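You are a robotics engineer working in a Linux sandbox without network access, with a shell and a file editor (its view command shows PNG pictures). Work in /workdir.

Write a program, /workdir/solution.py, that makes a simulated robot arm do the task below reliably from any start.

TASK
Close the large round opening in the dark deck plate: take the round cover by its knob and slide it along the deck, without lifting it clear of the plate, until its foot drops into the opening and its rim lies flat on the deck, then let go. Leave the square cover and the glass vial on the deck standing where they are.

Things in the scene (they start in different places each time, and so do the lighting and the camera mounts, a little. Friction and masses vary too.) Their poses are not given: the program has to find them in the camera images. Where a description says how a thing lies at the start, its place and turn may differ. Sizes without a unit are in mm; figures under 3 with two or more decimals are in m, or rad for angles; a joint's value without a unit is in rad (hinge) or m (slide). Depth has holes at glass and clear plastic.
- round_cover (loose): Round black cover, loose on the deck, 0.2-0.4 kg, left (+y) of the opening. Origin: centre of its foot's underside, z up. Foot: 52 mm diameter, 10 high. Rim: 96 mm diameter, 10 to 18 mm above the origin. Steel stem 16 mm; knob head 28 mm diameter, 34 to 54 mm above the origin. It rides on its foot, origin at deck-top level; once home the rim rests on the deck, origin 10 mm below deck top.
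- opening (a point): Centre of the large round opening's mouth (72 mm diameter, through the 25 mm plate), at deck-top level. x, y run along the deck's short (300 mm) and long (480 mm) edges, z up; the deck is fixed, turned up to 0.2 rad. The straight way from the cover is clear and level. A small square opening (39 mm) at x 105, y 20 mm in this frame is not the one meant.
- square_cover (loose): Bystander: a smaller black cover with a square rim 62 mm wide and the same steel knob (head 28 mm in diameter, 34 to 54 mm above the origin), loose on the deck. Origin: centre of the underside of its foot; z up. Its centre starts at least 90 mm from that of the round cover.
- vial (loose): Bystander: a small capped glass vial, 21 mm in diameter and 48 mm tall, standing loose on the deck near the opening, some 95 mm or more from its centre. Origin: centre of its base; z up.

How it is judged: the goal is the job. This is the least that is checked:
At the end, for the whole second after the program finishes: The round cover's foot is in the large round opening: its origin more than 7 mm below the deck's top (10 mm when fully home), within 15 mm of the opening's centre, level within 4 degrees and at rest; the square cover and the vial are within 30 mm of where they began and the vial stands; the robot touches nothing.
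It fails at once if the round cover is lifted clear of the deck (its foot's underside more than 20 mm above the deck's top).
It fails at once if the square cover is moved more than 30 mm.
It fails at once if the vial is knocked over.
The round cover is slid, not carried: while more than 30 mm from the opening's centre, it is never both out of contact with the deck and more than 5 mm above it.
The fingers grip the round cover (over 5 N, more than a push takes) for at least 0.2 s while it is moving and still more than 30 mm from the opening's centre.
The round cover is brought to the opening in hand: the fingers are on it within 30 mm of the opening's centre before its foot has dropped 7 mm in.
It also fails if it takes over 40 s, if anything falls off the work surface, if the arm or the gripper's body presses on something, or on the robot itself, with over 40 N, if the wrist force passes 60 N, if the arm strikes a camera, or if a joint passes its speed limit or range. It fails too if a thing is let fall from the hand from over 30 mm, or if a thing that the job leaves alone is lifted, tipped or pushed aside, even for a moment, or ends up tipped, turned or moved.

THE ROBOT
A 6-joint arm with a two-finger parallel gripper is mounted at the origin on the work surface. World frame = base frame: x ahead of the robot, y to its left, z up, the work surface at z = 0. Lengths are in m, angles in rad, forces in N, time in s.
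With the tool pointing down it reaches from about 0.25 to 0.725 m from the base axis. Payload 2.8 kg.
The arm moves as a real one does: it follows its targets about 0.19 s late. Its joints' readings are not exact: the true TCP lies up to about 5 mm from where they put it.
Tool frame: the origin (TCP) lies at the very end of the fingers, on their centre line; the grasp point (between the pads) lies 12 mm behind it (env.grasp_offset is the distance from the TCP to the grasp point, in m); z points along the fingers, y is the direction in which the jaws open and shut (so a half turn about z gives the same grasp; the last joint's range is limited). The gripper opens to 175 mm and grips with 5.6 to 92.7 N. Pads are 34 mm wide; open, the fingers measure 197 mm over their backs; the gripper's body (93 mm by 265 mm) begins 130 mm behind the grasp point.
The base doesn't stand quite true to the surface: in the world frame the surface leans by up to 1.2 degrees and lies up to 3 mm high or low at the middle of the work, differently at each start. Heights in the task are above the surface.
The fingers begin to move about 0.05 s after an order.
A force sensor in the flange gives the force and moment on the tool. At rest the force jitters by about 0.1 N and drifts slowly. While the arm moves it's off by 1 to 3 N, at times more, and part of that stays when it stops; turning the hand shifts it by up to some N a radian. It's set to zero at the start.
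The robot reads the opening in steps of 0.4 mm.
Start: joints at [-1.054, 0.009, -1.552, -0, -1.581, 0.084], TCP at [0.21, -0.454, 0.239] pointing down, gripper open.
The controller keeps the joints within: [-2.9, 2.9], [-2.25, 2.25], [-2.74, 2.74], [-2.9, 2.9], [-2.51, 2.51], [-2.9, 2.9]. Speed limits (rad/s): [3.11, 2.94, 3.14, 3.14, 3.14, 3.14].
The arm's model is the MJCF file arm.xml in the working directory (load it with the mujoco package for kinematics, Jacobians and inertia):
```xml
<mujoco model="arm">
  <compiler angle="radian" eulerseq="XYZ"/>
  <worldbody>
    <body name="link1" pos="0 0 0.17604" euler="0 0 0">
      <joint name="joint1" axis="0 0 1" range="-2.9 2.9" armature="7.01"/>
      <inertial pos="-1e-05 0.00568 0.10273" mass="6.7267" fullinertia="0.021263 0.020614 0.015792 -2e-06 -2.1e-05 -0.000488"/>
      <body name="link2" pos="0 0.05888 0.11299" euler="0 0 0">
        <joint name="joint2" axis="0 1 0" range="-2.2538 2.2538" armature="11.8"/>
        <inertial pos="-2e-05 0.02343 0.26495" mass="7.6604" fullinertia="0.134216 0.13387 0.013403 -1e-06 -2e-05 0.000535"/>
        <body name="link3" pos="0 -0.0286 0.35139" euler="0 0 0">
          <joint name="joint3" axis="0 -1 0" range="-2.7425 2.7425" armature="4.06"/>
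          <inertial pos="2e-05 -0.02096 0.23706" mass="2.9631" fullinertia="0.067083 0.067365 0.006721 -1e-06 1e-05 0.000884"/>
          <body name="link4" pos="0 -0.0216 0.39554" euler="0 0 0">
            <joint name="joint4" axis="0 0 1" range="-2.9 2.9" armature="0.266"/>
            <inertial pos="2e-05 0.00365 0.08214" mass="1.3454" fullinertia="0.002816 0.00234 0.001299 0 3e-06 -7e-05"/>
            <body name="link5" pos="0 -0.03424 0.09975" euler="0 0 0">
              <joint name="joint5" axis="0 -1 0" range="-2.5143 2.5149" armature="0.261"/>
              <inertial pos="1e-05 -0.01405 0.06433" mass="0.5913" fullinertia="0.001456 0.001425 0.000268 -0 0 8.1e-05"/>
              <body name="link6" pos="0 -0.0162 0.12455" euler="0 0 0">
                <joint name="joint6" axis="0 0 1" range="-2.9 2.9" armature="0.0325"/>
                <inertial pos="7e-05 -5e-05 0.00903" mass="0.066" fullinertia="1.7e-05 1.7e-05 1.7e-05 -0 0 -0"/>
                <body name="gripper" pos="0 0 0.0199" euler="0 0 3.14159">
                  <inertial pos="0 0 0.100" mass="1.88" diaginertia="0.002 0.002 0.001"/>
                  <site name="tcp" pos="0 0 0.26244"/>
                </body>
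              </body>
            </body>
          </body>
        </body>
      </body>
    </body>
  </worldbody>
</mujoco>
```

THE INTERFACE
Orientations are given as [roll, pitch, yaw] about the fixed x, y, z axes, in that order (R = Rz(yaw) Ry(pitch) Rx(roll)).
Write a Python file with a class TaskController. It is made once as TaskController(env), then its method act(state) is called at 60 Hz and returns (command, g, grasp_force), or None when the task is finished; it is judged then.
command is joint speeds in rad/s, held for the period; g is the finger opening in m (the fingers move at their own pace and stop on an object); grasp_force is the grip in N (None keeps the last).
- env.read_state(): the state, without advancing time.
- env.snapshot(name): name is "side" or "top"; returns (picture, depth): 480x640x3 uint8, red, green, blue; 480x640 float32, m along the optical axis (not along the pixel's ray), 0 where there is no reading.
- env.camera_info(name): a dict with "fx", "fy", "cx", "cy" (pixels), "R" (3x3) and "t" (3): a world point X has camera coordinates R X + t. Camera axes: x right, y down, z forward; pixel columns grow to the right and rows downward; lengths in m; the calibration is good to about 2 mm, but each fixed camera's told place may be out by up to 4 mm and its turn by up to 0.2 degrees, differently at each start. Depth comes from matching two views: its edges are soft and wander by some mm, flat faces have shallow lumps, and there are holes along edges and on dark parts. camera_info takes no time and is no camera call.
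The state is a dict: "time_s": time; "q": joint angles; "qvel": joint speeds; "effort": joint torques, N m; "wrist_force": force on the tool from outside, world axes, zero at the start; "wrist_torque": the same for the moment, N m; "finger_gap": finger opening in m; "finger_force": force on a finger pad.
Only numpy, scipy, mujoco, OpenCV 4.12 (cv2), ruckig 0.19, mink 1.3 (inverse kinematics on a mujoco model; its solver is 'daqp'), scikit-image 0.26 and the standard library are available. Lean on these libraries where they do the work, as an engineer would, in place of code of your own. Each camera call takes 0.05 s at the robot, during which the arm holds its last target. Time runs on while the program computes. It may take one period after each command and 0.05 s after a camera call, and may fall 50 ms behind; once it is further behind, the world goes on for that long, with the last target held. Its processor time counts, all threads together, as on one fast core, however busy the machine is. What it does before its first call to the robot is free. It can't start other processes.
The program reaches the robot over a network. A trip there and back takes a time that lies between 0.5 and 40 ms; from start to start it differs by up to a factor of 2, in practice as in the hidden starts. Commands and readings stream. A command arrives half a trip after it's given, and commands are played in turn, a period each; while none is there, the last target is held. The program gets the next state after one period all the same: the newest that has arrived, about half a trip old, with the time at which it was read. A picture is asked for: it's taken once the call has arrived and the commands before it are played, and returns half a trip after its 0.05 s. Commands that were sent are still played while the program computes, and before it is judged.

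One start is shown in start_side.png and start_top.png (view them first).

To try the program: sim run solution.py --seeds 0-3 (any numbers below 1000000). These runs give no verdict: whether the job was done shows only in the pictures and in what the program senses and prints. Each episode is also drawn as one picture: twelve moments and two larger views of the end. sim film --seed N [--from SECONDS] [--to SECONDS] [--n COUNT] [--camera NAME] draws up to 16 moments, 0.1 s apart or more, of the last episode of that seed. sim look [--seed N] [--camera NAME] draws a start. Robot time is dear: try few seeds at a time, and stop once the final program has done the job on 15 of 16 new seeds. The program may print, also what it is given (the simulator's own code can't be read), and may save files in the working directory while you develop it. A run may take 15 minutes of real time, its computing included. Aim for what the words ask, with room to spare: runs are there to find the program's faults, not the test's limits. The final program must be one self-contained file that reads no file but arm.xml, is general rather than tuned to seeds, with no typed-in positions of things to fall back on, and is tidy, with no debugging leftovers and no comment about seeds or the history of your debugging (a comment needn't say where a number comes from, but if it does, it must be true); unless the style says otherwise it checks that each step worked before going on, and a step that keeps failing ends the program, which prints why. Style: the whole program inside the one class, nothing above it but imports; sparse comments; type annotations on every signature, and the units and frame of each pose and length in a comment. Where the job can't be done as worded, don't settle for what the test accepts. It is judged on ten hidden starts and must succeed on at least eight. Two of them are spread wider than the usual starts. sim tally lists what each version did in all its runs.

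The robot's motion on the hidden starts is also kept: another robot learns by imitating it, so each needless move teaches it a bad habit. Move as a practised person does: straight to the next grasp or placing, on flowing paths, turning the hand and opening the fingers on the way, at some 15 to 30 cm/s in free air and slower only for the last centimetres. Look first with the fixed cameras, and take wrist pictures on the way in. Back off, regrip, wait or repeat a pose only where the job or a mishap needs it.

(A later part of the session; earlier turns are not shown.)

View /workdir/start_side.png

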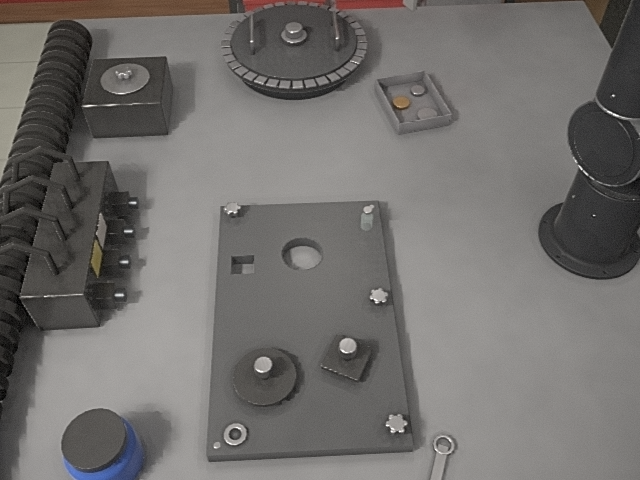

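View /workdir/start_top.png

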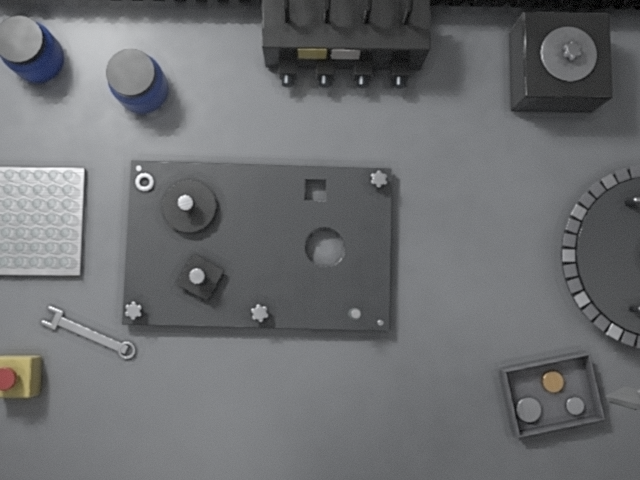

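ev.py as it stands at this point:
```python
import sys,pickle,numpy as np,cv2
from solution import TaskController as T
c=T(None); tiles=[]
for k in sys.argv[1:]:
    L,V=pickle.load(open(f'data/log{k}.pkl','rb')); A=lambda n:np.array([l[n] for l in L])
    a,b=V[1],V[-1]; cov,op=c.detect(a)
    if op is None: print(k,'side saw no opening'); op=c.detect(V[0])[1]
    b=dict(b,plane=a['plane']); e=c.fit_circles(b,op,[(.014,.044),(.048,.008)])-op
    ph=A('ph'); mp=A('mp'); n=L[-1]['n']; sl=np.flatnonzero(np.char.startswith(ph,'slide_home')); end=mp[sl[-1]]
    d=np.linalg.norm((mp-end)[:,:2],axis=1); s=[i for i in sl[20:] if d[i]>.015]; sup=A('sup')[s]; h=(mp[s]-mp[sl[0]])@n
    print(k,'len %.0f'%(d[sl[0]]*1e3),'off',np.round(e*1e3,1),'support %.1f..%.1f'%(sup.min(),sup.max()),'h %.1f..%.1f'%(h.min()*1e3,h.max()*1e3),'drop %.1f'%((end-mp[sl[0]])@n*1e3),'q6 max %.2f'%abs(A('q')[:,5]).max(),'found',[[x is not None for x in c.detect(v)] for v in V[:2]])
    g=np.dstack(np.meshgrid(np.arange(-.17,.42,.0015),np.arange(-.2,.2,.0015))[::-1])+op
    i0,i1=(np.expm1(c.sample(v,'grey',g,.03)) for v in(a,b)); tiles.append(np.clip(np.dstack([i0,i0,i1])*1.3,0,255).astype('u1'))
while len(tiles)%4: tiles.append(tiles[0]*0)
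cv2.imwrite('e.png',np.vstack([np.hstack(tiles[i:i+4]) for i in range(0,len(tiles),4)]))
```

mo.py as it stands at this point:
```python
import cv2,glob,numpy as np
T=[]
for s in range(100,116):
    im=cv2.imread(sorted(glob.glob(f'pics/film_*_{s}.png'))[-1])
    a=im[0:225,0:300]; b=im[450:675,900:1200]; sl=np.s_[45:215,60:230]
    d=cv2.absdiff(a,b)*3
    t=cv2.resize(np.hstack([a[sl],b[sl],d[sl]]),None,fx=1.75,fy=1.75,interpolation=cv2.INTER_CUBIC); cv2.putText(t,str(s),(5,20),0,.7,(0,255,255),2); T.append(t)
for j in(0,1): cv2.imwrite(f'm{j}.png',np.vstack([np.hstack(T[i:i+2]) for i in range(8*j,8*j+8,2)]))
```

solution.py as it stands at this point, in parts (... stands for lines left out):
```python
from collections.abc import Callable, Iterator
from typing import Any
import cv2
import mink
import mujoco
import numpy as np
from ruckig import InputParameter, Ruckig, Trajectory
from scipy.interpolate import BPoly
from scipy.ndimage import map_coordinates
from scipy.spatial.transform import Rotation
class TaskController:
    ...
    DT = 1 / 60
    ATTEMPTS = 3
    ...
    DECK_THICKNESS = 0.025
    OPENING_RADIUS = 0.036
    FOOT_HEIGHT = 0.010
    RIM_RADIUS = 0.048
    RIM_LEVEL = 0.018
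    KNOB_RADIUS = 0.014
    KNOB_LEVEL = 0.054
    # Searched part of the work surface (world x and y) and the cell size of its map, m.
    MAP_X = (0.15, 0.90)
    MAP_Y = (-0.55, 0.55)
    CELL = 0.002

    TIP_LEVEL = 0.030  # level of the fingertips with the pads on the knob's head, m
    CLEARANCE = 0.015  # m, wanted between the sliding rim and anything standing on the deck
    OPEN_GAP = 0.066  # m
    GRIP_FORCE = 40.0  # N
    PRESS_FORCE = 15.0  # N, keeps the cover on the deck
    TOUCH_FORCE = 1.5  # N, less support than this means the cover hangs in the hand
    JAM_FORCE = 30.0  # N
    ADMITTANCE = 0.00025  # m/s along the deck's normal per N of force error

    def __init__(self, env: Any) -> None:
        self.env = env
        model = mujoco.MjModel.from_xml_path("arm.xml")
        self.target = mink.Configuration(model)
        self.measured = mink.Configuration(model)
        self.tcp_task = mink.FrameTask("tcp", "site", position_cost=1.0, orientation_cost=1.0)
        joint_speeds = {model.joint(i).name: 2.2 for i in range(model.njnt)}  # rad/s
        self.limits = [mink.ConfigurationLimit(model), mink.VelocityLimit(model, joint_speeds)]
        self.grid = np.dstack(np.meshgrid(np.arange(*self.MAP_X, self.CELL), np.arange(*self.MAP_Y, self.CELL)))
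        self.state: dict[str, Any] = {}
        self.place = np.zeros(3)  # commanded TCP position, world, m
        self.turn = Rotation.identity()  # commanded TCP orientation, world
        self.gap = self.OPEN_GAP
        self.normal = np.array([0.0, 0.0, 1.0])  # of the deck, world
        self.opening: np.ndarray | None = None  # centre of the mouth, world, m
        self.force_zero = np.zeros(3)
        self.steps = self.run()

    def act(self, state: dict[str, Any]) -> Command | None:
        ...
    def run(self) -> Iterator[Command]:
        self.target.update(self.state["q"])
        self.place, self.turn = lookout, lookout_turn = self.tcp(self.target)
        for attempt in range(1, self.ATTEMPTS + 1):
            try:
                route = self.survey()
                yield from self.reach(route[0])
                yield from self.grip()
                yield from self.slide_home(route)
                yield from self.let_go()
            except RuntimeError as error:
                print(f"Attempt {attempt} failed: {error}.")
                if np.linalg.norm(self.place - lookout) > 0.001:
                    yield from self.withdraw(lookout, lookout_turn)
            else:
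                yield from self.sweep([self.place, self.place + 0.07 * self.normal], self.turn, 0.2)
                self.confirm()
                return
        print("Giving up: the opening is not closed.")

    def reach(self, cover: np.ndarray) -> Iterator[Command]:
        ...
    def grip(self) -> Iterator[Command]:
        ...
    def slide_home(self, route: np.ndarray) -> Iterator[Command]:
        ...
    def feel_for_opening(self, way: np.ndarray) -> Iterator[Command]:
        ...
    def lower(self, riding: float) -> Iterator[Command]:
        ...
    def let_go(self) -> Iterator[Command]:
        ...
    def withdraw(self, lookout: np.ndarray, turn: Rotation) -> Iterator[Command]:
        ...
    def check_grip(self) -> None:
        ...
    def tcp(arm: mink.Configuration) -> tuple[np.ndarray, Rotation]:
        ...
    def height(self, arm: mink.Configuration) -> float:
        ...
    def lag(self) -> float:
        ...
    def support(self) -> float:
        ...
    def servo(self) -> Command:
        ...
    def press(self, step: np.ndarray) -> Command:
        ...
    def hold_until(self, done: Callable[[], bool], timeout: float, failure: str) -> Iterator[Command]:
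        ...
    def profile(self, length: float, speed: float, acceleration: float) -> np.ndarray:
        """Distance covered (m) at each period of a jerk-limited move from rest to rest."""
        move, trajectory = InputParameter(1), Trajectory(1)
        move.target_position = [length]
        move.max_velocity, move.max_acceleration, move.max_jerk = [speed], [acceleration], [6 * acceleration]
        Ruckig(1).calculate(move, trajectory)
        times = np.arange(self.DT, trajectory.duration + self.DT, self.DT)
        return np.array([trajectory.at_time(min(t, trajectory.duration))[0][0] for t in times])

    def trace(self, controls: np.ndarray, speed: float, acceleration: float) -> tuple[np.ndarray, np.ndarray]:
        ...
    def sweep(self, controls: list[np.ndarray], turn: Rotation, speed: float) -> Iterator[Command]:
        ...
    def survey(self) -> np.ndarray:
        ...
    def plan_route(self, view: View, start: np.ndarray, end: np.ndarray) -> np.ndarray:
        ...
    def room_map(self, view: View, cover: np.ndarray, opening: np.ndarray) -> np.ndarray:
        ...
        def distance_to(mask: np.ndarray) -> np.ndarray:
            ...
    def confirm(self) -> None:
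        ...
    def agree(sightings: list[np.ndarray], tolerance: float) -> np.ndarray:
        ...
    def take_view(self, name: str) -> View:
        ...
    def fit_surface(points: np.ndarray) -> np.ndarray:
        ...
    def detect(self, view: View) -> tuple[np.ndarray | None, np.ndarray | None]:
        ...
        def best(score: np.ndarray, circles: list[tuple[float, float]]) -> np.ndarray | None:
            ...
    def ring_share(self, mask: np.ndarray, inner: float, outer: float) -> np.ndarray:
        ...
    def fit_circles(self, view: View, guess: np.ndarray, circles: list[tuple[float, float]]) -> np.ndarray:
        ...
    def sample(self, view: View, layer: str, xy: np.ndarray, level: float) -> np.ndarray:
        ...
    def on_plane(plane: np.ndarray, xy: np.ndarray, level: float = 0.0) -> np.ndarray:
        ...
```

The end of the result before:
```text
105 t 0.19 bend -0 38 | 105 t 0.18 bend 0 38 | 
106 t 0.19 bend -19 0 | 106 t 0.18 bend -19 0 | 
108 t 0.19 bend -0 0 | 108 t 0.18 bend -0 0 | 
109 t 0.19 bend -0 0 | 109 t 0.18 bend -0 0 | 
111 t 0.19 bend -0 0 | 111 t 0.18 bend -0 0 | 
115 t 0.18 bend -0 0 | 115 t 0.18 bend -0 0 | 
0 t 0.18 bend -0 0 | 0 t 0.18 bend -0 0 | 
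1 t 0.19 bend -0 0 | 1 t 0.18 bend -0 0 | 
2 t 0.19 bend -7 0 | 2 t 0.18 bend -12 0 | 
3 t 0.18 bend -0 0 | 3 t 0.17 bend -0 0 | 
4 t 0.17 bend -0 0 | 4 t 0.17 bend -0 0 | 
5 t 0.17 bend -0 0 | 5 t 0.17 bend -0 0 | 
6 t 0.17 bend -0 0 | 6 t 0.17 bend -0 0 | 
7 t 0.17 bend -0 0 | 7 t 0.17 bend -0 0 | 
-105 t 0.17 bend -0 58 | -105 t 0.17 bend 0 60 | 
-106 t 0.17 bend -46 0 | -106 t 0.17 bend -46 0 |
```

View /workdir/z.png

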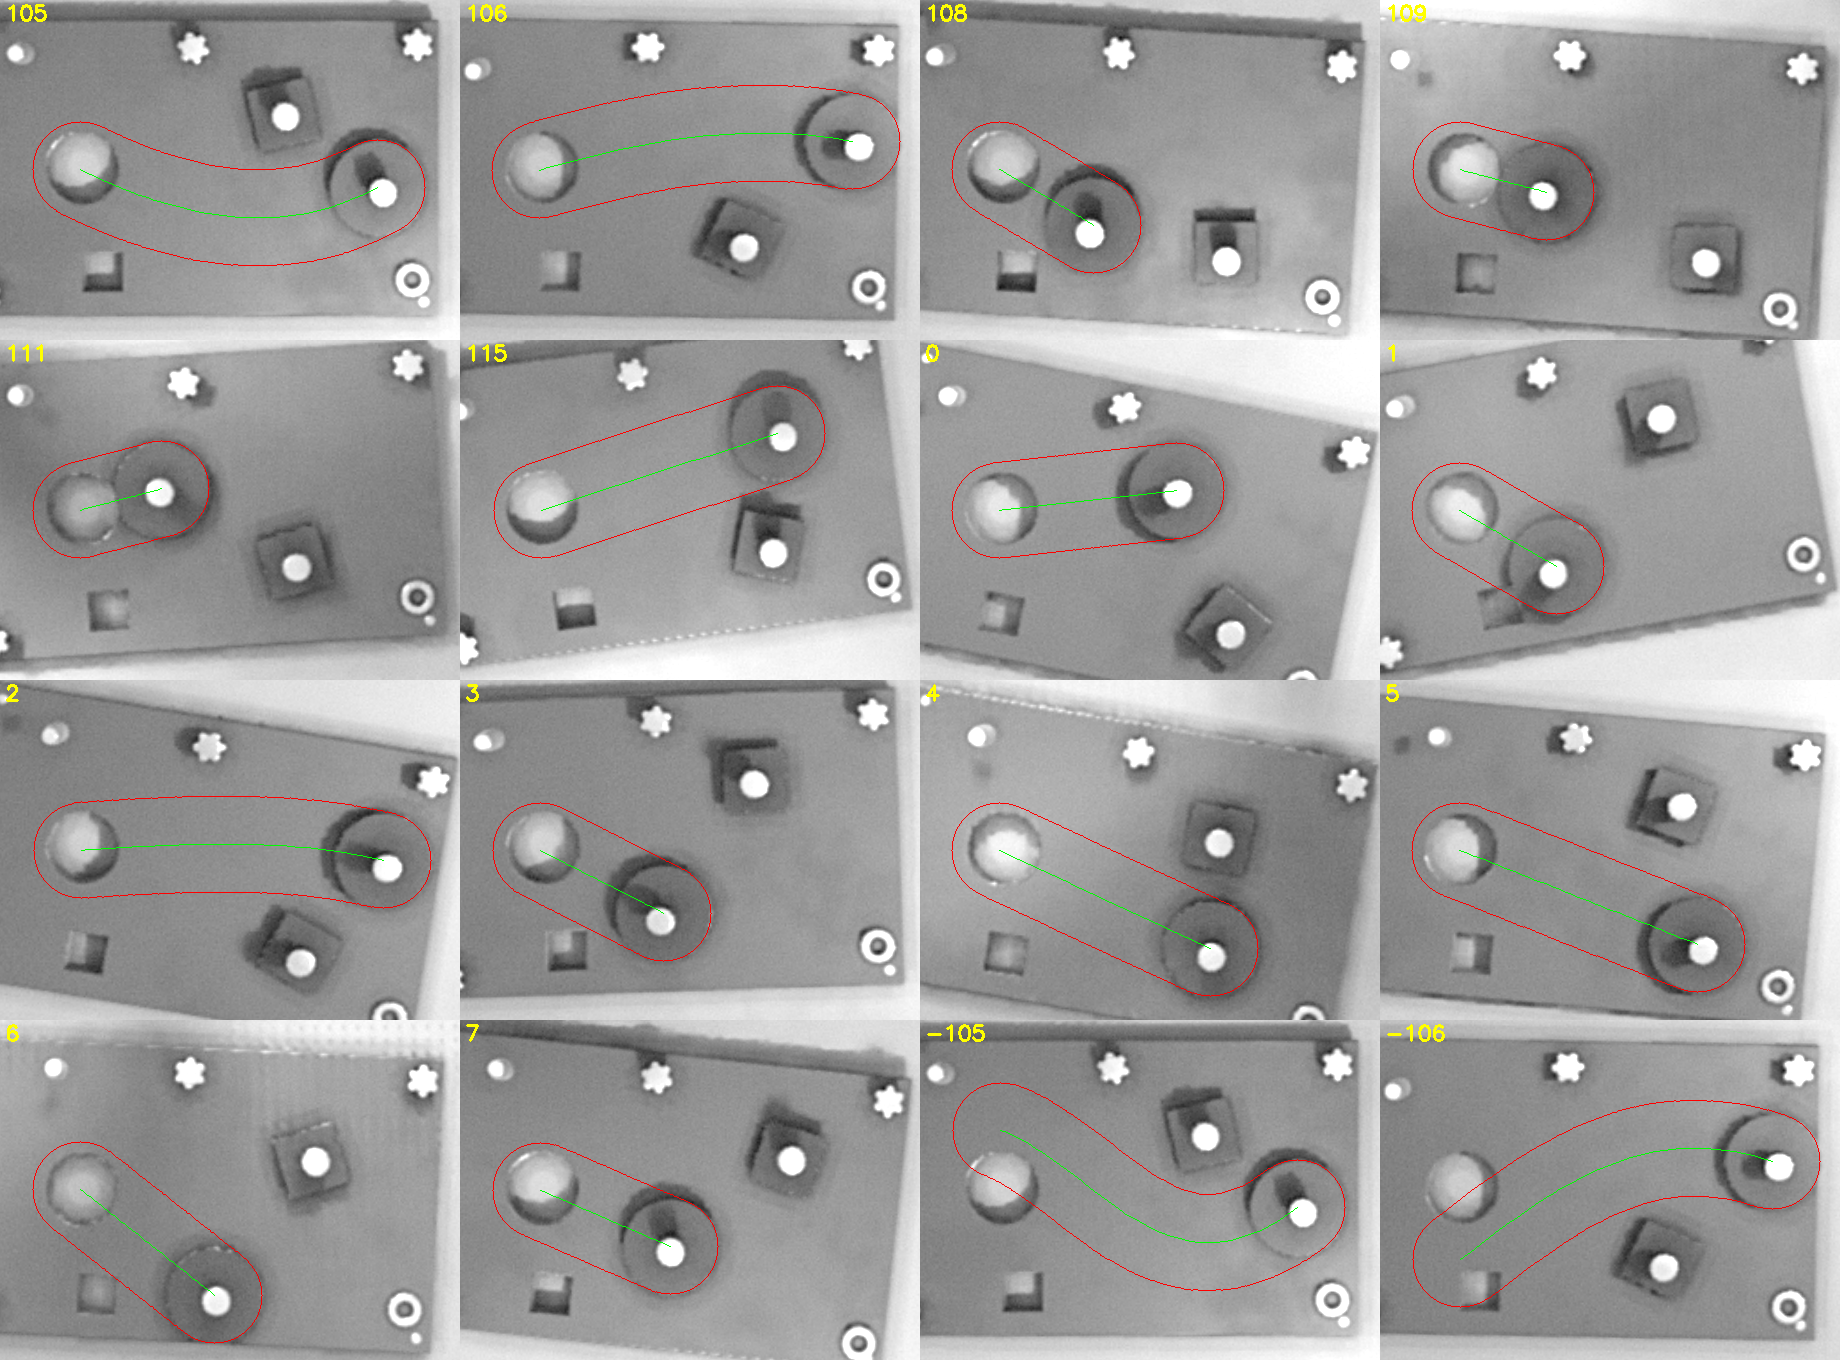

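```bash
cd /workdir; cat solution.py wrap.txt > dev.py; sim run dev.py --seeds 105-106 | tee o.txt; K=$(grep -oP 'log \K\d+' o.txt); python ev.py $K; python pl.py $K
```

View /workdir/e.png

View /workdir/p.png

```text
seed 105: ran (9.95 s, 0.12 s of it while the program computed)
  peaks (forces smoothed over 0.04 s; joint_speed as a share of its limit): {'wrist_N': 19.88, 'joint_speed': 0.25}
  printed:
    The opening is closed: rim top 8.4 mm above the deck, 8 mm when home.
    log 372520
seed 106: ran (10.04 s, 0.12 s of it while the program computed)
  peaks (forces smoothed over 0.04 s; joint_speed as a share of its limit): {'wrist_N': 20.88, 'joint_speed': 0.24}
  printed:
    The opening is closed: rim top 10.9 mm above the deck, 8 mm when home.
    log 438445
seed 105 drawn, picture: /workdir/pics/film_41_105.png
seed 106 drawn, picture: /workdir/pics/film_41_106.png
2 run
372520 len 298 off [1.5 2.5] support 13.1..19.8 h -0.1..0.3 drop -9.5 q6 max 0.47 found [[True, True], [True, True]]
438445 len 314 off [ 1.  -1.3] support 3.3..20.8 h -0.7..-0.1 drop -10.6 q6 max 0.29 found [[True, True], [True, True]]
```

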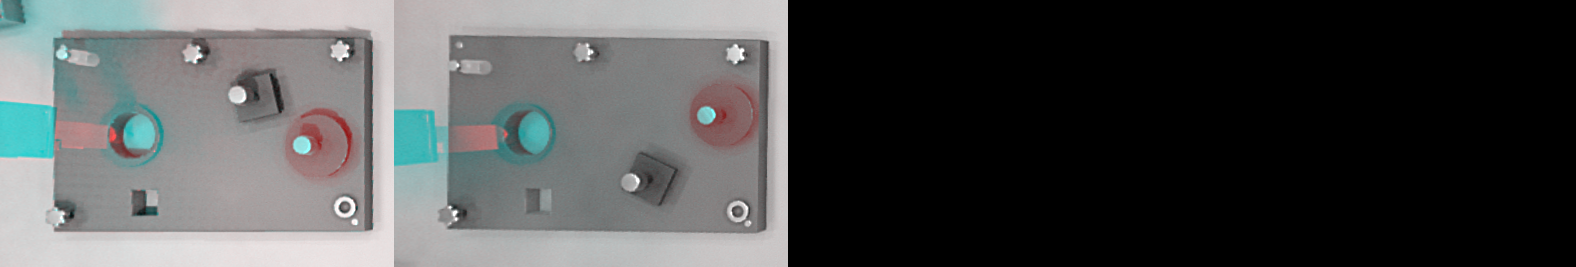

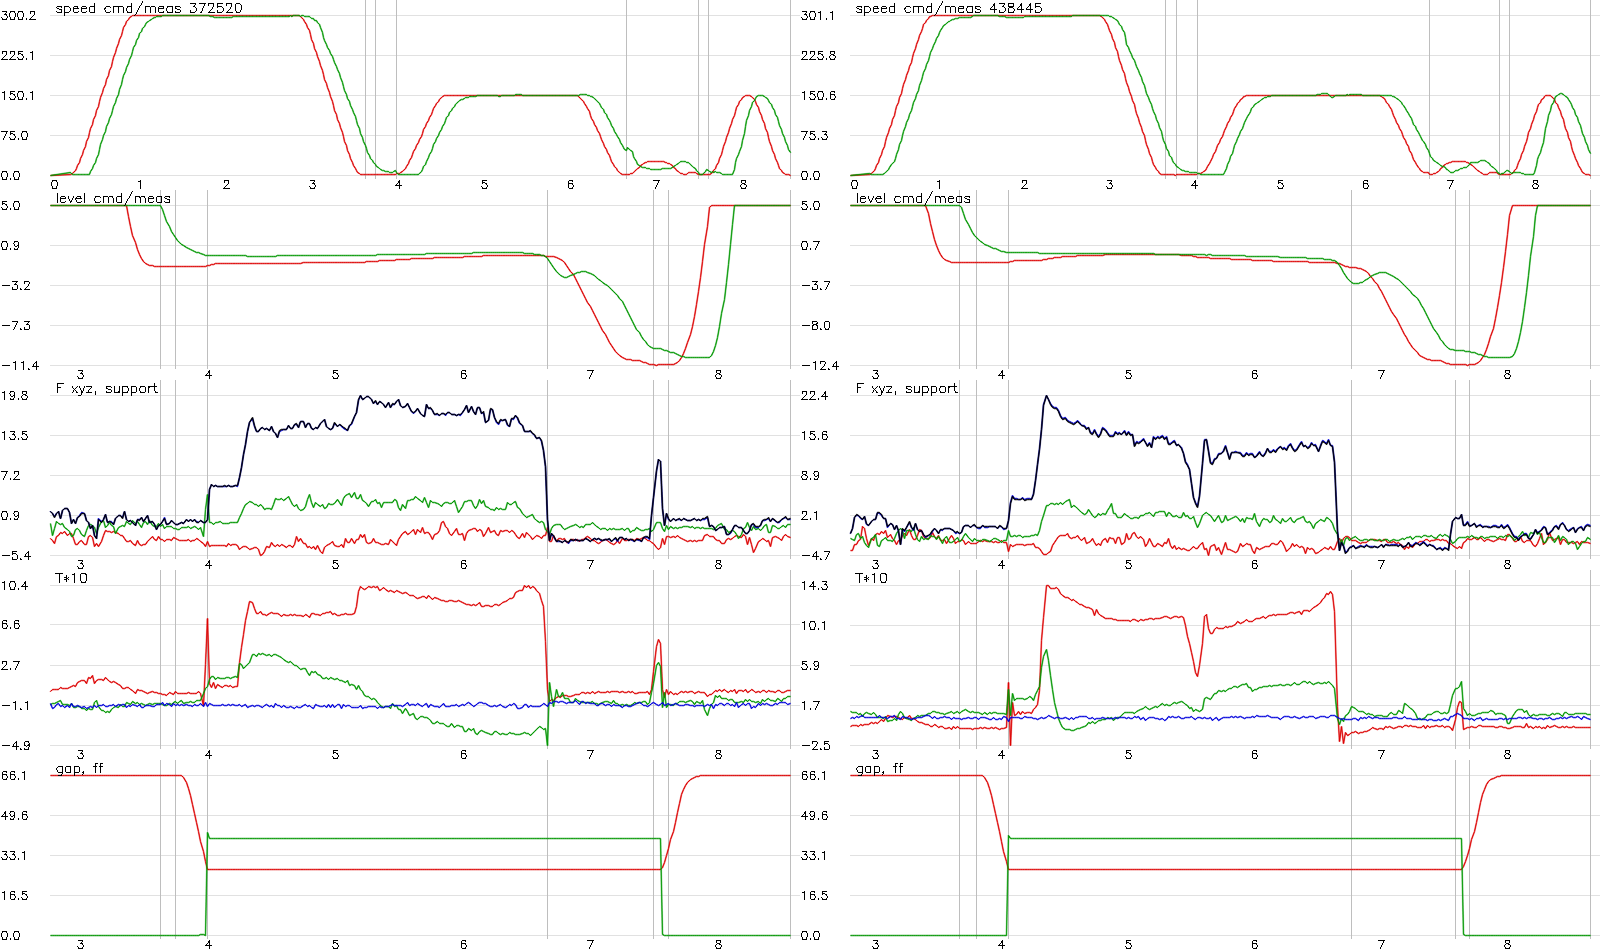

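```bash
cd /workdir; python - <<'E'
s=open('solution.py').read()
s=s.replace("        self.grid = np.dstack(","        # World xy of each map cell, m.\n        self.grid = np.dstack(")
s=s.replace("self.place + 0.07 * self.normal], self.turn, 0.2)","self.place + self.RETREAT * self.normal], self.turn, 0.2)")
s=s.replace("    OPEN_GAP = 0.066  # m\n","    RETREAT = 0.07  # m, rise of the hand after letting go\n    OPEN_GAP = 0.066  # m\n")
s=s.replace('"""Distance covered (m) at each period of a jerk-limited move from rest to rest."""','"""Distance covered (m) at each period of a jerk-limited move from rest to rest (limits in m/s, m/s^2)."""')
open('solution.py','w').write(s)
E
sed -n 1,185p solution.py; awk 'length>120' solution.py; sim run solution.py --seeds 200-207 | grep -v drawn
```

```text
from collections.abc import Callable, Iterator
from typing import Any

import cv2
import mink
import mujoco
import numpy as np
from ruckig import InputParameter, Ruckig, Trajectory
from scipy.interpolate import BPoly
from scipy.ndimage import map_coordinates
from scipy.spatial.transform import Rotation


class TaskController:
    """Takes the round cover by its knob and slides it into the deck's round opening.

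    Units are m, rad, N and s. All points, directions and poses are in the world (base) frame.
    A "level" is a height in m above the deck's top; a plane (a, b, c) is z = a x + b y + c.
    Steps are generators that yield one command per period and raise RuntimeError if they fail.
    """

    Command = tuple[np.ndarray, float, float]  # joint speeds (rad/s), finger opening (m), grip (N)
    View = dict[str, Any]

    DT = 1 / 60
    ATTEMPTS = 3

    # Sizes and levels of the parts, m; the cover's levels hold while it rides on its foot.
    DECK_THICKNESS = 0.025
    OPENING_RADIUS = 0.036
    FOOT_HEIGHT = 0.010
    RIM_RADIUS = 0.048
    RIM_LEVEL = 0.018
    KNOB_RADIUS = 0.014
    KNOB_LEVEL = 0.054

    # Searched part of the work surface (world x and y) and the cell size of its map, m.
    MAP_X = (0.15, 0.90)
    MAP_Y = (-0.55, 0.55)
    CELL = 0.002

    TIP_LEVEL = 0.030  # level of the fingertips with the pads on the knob's head, m
    CLEARANCE = 0.015  # m, wanted between the sliding rim and anything standing on the deck
    RETREAT = 0.07  # m, rise of the hand after letting go
    OPEN_GAP = 0.066  # m
    GRIP_FORCE = 40.0  # N
    PRESS_FORCE = 15.0  # N, keeps the cover on the deck
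    TOUCH_FORCE = 1.5  # N, less support than this means the cover hangs in the hand
    JAM_FORCE = 30.0  # N
    ADMITTANCE = 0.00025  # m/s along the deck's normal per N of force error

    def __init__(self, env: Any) -> None:
        self.env = env
        model = mujoco.MjModel.from_xml_path("arm.xml")
        self.target = mink.Configuration(model)
        self.measured = mink.Configuration(model)
        self.tcp_task = mink.FrameTask("tcp", "site", position_cost=1.0, orientation_cost=1.0)
        joint_speeds = {model.joint(i).name: 2.2 for i in range(model.njnt)}  # rad/s
        self.limits = [mink.ConfigurationLimit(model), mink.VelocityLimit(model, joint_speeds)]
        # World xy of each map cell, m.
        self.grid = np.dstack(np.meshgrid(np.arange(*self.MAP_X, self.CELL), np.arange(*self.MAP_Y, self.CELL)))
        self.state: dict[str, Any] = {}
        self.place = np.zeros(3)  # commanded TCP position, world, m
        self.turn = Rotation.identity()  # commanded TCP orientation, world
        self.gap = self.OPEN_GAP
        self.normal = np.array([0.0, 0.0, 1.0])  # of the deck, world
        self.opening: np.ndarray | None = None  # centre of the mouth, world, m
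        self.force_zero = np.zeros(3)
        self.steps = self.run()

    def act(self, state: dict[str, Any]) -> Command | None:
        self.state = state
        self.measured.update(state["q"])
        return next(self.steps, None)

    # ---- The job ----

    def run(self) -> Iterator[Command]:
        self.target.update(self.state["q"])
        self.place, self.turn = lookout, lookout_turn = self.tcp(self.target)
        for attempt in range(1, self.ATTEMPTS + 1):
            try:
                route = self.survey()
                yield from self.reach(route[0])
                yield from self.grip()
                yield from self.slide_home(route)
                yield from self.let_go()
            except RuntimeError as error:
                print(f"Attempt {attempt} failed: {error}.")
                if np.linalg.norm(self.place - lookout) > 0.001:
                    yield from self.withdraw(lookout, lookout_turn)
            else:
                yield from self.sweep([self.place, self.place + self.RETREAT * self.normal], self.turn, 0.2)
                self.confirm()
                return
        print("Giving up: the opening is not closed.")

    def reach(self, cover: np.ndarray) -> Iterator[Command]:
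        """One arc down onto the knob of the cover (origin in world, m), jaws along the way to slide."""
        swing = np.arctan2(cover[1], cover[0]) - np.arctan2(self.place[1], self.place[0])
        carried_jaws = (Rotation.from_euler("z", swing) * self.turn).apply([0, 1, 0])
        way = self.opening - cover
        jaws = way if way @ carried_jaws > 0 else -way
        turn = Rotation.align_vectors([-self.normal, jaws], [[0, 0, 1], [0, 1, 0]], weights=[np.inf, 1])[0]
        controls = [cover + (self.TIP_LEVEL + rise) * self.normal for rise in (0.2, 0.1, 0.0)]
        for command in self.sweep([self.place, *controls], turn, 0.3):
            if np.linalg.norm(self.state["wrist_force"]) > self.JAM_FORCE:
                raise RuntimeError("the hand met something on the way to the knob")
            yield command
        yield from self.hold_until(lambda: self.lag() < 0.003, 1.0, "the hand did not reach the knob")

    def grip(self) -> Iterator[Command]:
        self.gap = 0.0
        readings = []
        for command in self.hold_until(lambda: self.state["finger_force"] > 0.8 * self.GRIP_FORCE,
                                       1.5, "the fingers closed on nothing"):
            if self.state["finger_gap"] > self.OPEN_GAP - 0.012:
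                readings.append(self.state["wrist_force"])
            yield command
        self.check_grip()
        self.force_zero = np.median(readings[-5:], axis=0)

    def slide_home(self, route: np.ndarray) -> Iterator[Command]:
        """Slides the cover along a Bezier route (control points, world, m) and sets it down in the opening."""
        shift = route[-1] - route[0]
        end = self.place + shift
        riding = self.height(self.measured)
        preload = riding - self.height(self.target)  # the arm stops just above its target; ease that off
        for step in np.diff(self.trace(route, 0.15, 0.35)[0], axis=0, prepend=route[:1]):
            yield self.press(step + 0.1 * preload * self.normal)
            preload *= 0.9
            if np.linalg.norm(end - self.tcp(self.measured)[0]) > 0.02 and self.support() > self.TOUCH_FORCE:
                riding = self.height(self.measured)
        for _ in range(round(0.4 / self.DT)):
            if self.support() < self.TOUCH_FORCE:
                break
            yield self.press(np.zeros(3))
        else:
            yield from self.feel_for_opening(shift / np.linalg.norm(shift))
        yield from self.lower(riding)

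    def feel_for_opening(self, way: np.ndarray) -> Iterator[Command]:
        """Slides in a small spiral, first onward along `way` (world), until the deck's support ends."""
        print("The foot has not dropped; feeling for the opening.")
        across = np.cross(self.normal, way)
        growth, speed = 0.002, 0.015  # m/rad, m/s
        angle, offset = 0.0, np.zeros(3)
        while self.support() > self.TOUCH_FORCE:
            if growth * angle > 0.02:
                raise RuntimeError("the foot did not find the opening")
            angle += speed * self.DT / (growth * np.hypot(1.0, angle))
            onward = growth * angle * (np.cos(angle) * way + np.sin(angle) * across)
            yield self.press(onward - offset)
            offset = onward

    def lower(self, riding: float) -> Iterator[Command]:
        """Lowers the foot until the rim bears; `riding` is the TCP's height (m) with the foot on the deck."""
        descent = self.height(self.target) - riding + self.FOOT_HEIGHT + 0.001
        for step in np.diff(self.profile(descent, 0.025, 0.2), prepend=0.0):
            if self.support() > self.PRESS_FORCE:
                break
            self.place = self.place - step * self.normal
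            yield self.servo()
        for _ in range(round(2.0 / self.DT)):
            if self.support() > self.TOUCH_FORCE and riding - self.height(self.measured) > 0.75 * self.FOOT_HEIGHT:
                return
            yield self.press(np.zeros(3))
        raise RuntimeError("the cover did not seat in the opening")

    def let_go(self) -> Iterator[Command]:
        self.gap = self.OPEN_GAP
        yield from self.hold_until(lambda: self.state["finger_gap"] > 2 * self.KNOB_RADIUS + 0.006,
                                   1.0, "the fingers did not open")

    def withdraw(self, lookout: np.ndarray, turn: Rotation) -> Iterator[Command]:
        """After a mishap: frees the knob and returns to the pose (world, m) that leaves the deck in view."""
        self.gap = self.OPEN_GAP
        for _ in range(round(0.3 / self.DT)):
            yield self.servo()
        yield from self.sweep([*(self.place + rise * self.normal for rise in (0.0, 0.1, 0.2)), lookout], turn, 0.3)

    def check_grip(self) -> None:
        if abs(self.state["finger_gap"] - 2 * self.KNOB_RADIUS) > 0.005:
            raise RuntimeError("the knob is not between the fingers")

seed 200: ran (9.37 s, 0.15 s of it while the program computed)
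  peaks (forces smoothed over 0.04 s; joint_speed as a share of its limit): {'wrist_N': 17.83, 'joint_speed': 0.23}
  printed:
    The opening is closed: rim top 9.0 mm above the deck, 8 mm when home.
seed 201: ran (9.52 s, 0.16 s of it while the program computed)
  peaks (forces smoothed over 0.04 s; joint_speed as a share of its limit): {'wrist_N': 19.51, 'joint_speed': 0.23}
  printed:
    The opening is closed: rim top 10.8 mm above the deck, 8 mm when home.
seed 202: ran (9.07 s, 0.16 s of it while the program computed)
  peaks (forces smoothed over 0.04 s; joint_speed as a share of its limit): {'wrist_N': 19.03, 'joint_speed': 0.23}
  printed:
    The opening is closed: rim top 7.8 mm above the deck, 8 mm when home.
seed 203: ran (8.89 s, 0.15 s of it while the program computed)
  peaks (forces smoothed over 0.04 s; joint_speed as a share of its limit): {'wrist_N': 20.15, 'joint_speed': 0.21}
  printed:
    The opening is closed: rim top 6.6 mm above the deck, 8 mm when home.
seed 204: ran (9.32 s, 0.17 s of it while the program computed)
  peaks (forces smoothed over 0.04 s; joint_speed as a share of its limit): {'wrist_N': 19.84, 'joint_speed': 0.24}
  printed:
    The opening is closed: rim top 10.1 mm above the deck, 8 mm when home.
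seed 205: ran (9.03 s, 0.17 s of it while the program computed)
  peaks (forces smoothed over 0.04 s; joint_speed as a share of its limit): {'wrist_N': 19.11, 'joint_speed': 0.22}
  printed:
    The opening is closed: rim top 7.9 mm above the deck, 8 mm when home.
seed 206: ran (9.79 s, 0.17 s of it while the program computed)
  peaks (forces smoothed over 0.04 s; joint_speed as a share of its limit): {'wrist_N': 21.45, 'joint_speed': 0.23}
  printed:
    The opening is closed: rim top 8.6 mm above the deck, 8 mm when home.
seed 207: ran (9.27 s, 0.17 s of it while the program computed)
  peaks (forces smoothed over 0.04 s; joint_speed as a share of its limit): {'wrist_N': 16.12, 'joint_speed': 0.23}
  printed:
    The opening is closed: rim top 9.1 mm above the deck, 8 mm when home.
8 run
```

```bash
cd /workdir; sim run solution.py --seeds 208-215 | grep -v drawn; sed -i 's/range(100,116)/range(200,216)/; s/sorted(glob.glob(\(.*\)))\[-1\]/glob.glob(\1)[0]/' mo.py; python mo.py
```

View /workdir/m0.png

View /workdir/m1.png

```text
seed 208: ran (8.76 s, 0.16 s of it while the program computed)
  peaks (forces smoothed over 0.04 s; joint_speed as a share of its limit): {'wrist_N': 16.92, 'joint_speed': 0.25}
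  printed:
    The opening is closed: rim top 7.0 mm above the deck, 8 mm when home.
seed 209: ran (9.58 s, 0.17 s of it while the program computed)
  peaks (forces smoothed over 0.04 s; joint_speed as a share of its limit): {'wrist_N': 18.87, 'joint_speed': 0.23}
  printed:
    The opening is closed: rim top 9.5 mm above the deck, 8 mm when home.
seed 210: ran (8.68 s, 0.16 s of it while the program computed)
  peaks (forces smoothed over 0.04 s; joint_speed as a share of its limit): {'wrist_N': 26.73, 'joint_speed': 0.27}
  printed:
    The opening is closed: rim top 9.5 mm above the deck, 8 mm when home.
seed 211: ran (8.77 s, 0.16 s of it while the program computed)
  peaks (forces smoothed over 0.04 s; joint_speed as a share of its limit): {'wrist_N': 18.92, 'joint_speed': 0.24}
  printed:
    The opening is closed: rim top 7.9 mm above the deck, 8 mm when home.
seed 212: ran (9.72 s, 0.16 s of it while the program computed)
  peaks (forces smoothed over 0.04 s; joint_speed as a share of its limit): {'wrist_N': 19.15, 'joint_speed': 0.24}
  printed:
    The opening is closed: rim top 7.8 mm above the deck, 8 mm when home.
seed 213: ran (8.93 s, 0.16 s of it while the program computed)
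  peaks (forces smoothed over 0.04 s; joint_speed as a share of its limit): {'wrist_N': 15.69, 'joint_speed': 0.22}
  printed:
    The opening is closed: rim top 7.4 mm above the deck, 8 mm when home.
seed 214: ran (9.52 s, 0.17 s of it while the program computed)
  peaks (forces smoothed over 0.04 s; joint_speed as a share of its limit): {'wrist_N': 19.13, 'joint_speed': 0.23}
  printed:
    The opening is closed: rim top 8.5 mm above the deck, 8 mm when home.
seed 215: ran (8.77 s, 0.17 s of it while the program computed)
  peaks (forces smoothed over 0.04 s; joint_speed as a share of its limit): {'wrist_N': 19.45, 'joint_speed': 0.2}
  printed:
    The opening is closed: rim top 6.4 mm above the deck, 8 mm when home.
8 run
```

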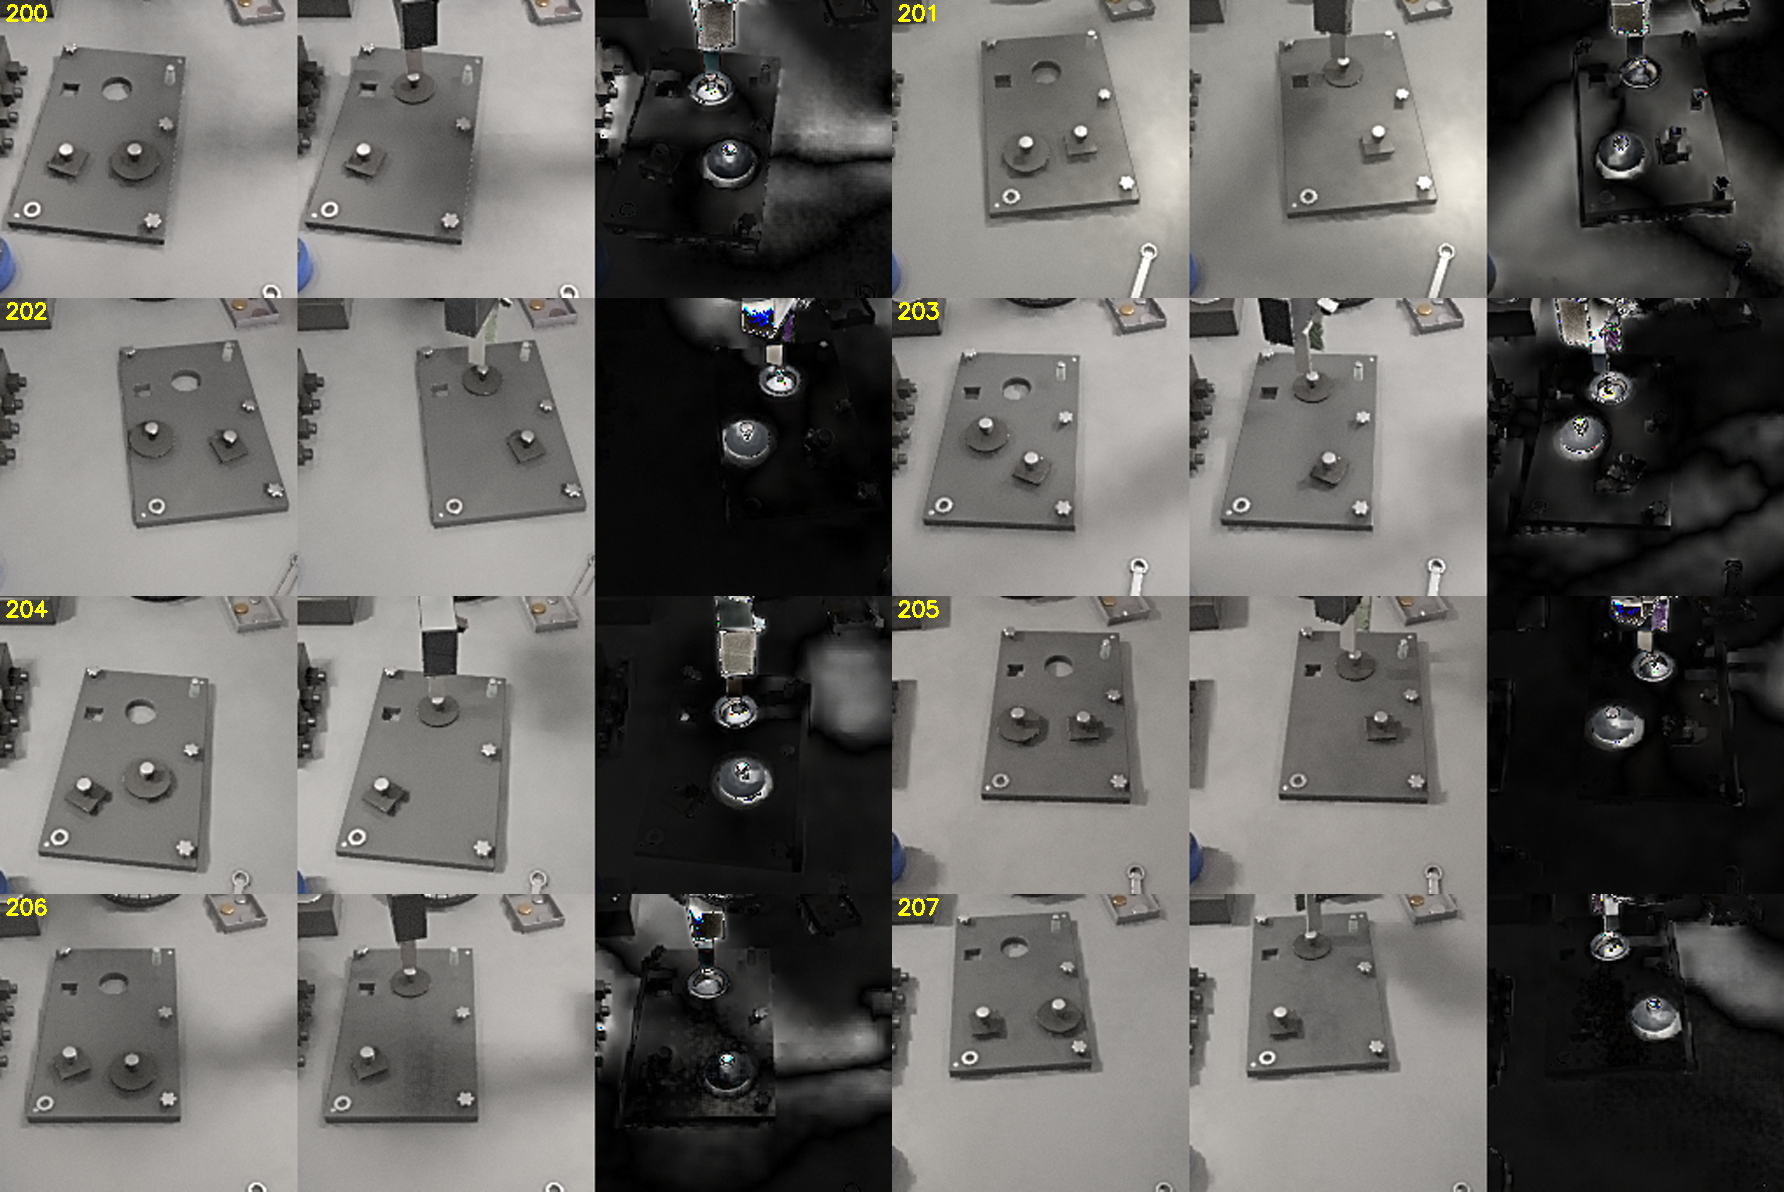

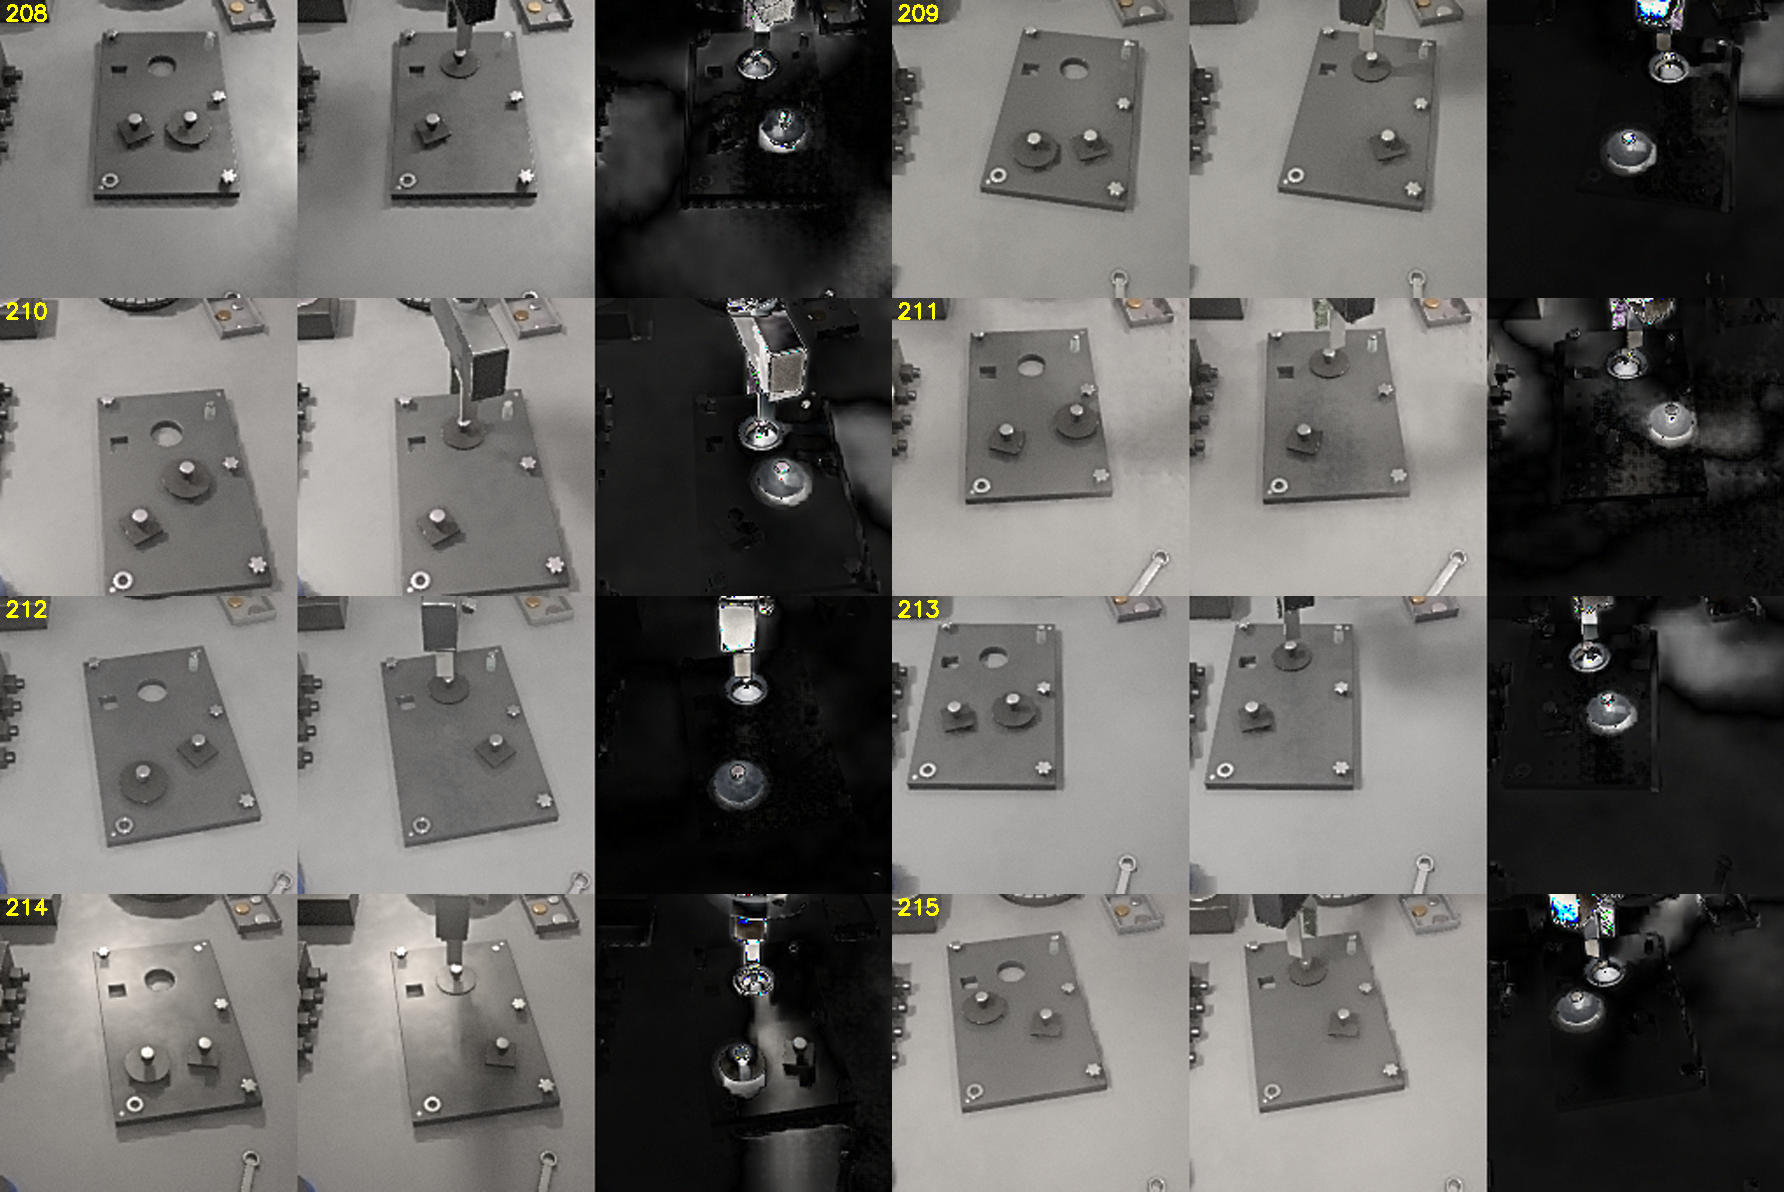

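```bash
cd /workdir; python - <<'E'
import cv2,glob,numpy as np
R=[]
for s,(x,y) in {201:(1080-892,140),203:(1030-892,465-298),214:(205,1052-894)}.items():
    im=cv2.imread(glob.glob(f'pics/film_*_{s}.png')[0]); x=int(x/1.75+60); y=int(y/1.75+45)
    a,b=(cv2.resize(f[y-18:y+18,x-18:x+18],None,fx=9,fy=9,interpolation=cv2.INTER_CUBIC) for f in(im[:225,:300],im[450:675,900:1200]))
    R.append(np.hstack([a,b,np.dstack([a[...,1],a[...,1],b[...,1]])]))
cv2.imwrite('z.png',np.vstack(R))
E
sim tally | tail -15; mkdir -p dev; mv an.py cap.py dev.py ev.py inj.py mo.py pl.py pt.py viz.py wrap.txt o.txt e.png p.png m0.png m1.png v_*.png data dev/; ls
```

View /workdir/z.png

```text
version 1, cap.py: 8 runs, on seeds 0-7; peak wrist force 0 N, highest fall 0 mm, largest shift of a thing to be left alone 0 mm
version 2, dev.py: 2 runs, on seeds 0-1; peak wrist force 23 N, highest fall 0 mm, largest shift of a thing to be left alone 0 mm
version 3, dev.py: 3 runs, on seeds 2-4; peak wrist force 14 N, highest fall 0 mm, largest shift of a thing to be left alone 0 mm
version 4, dev.py: 1 runs, on seeds 2; peak wrist force 19 N, highest fall 0 mm, largest shift of a thing to be left alone 0 mm
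version 5, inj.py: 3 runs, on seeds 5-7; peak wrist force 18 N, highest fall 0 mm, largest shift of a thing to be left alone 0 mm
version 6, solution.py: 16 runs, on seeds 100-115; peak wrist force 23 N, highest fall 0 mm, largest shift of a thing to be left alone 13 mm
version 7, cap.py: 6 runs, on seeds 105-106,108-109,111,115; peak wrist force 0 N, highest fall 0 mm, largest shift of a thing to be left alone 0 mm
version 8, dev.py: 2 runs, on seeds 105-106; peak wrist force 21 N, highest fall 0 mm, largest shift of a thing to be left alone 0 mm
version 9, solution.py as it stands: 16 runs, on seeds 200-215; peak wrist force 27 N, highest fall 0 mm, largest shift of a thing to be left alone 0 mm
arm.xml
dev
pics
solution.py
start_side.png
start_top.png
z.png
```

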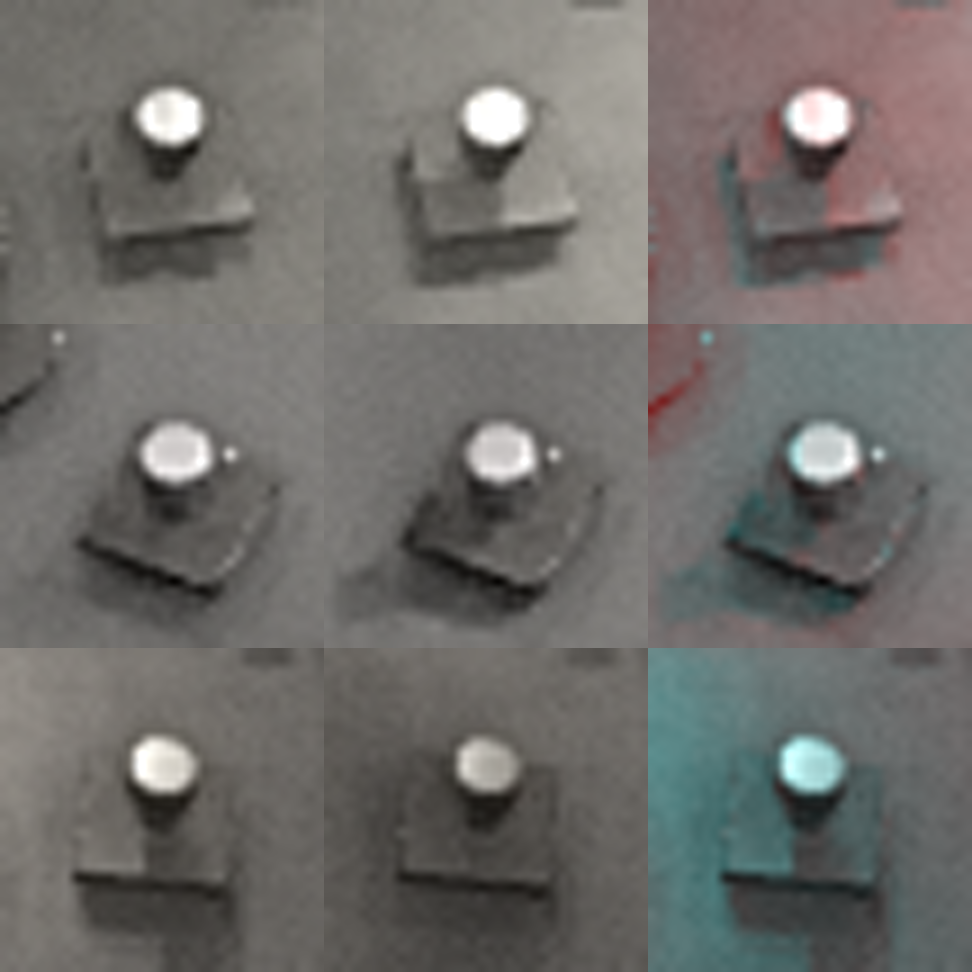

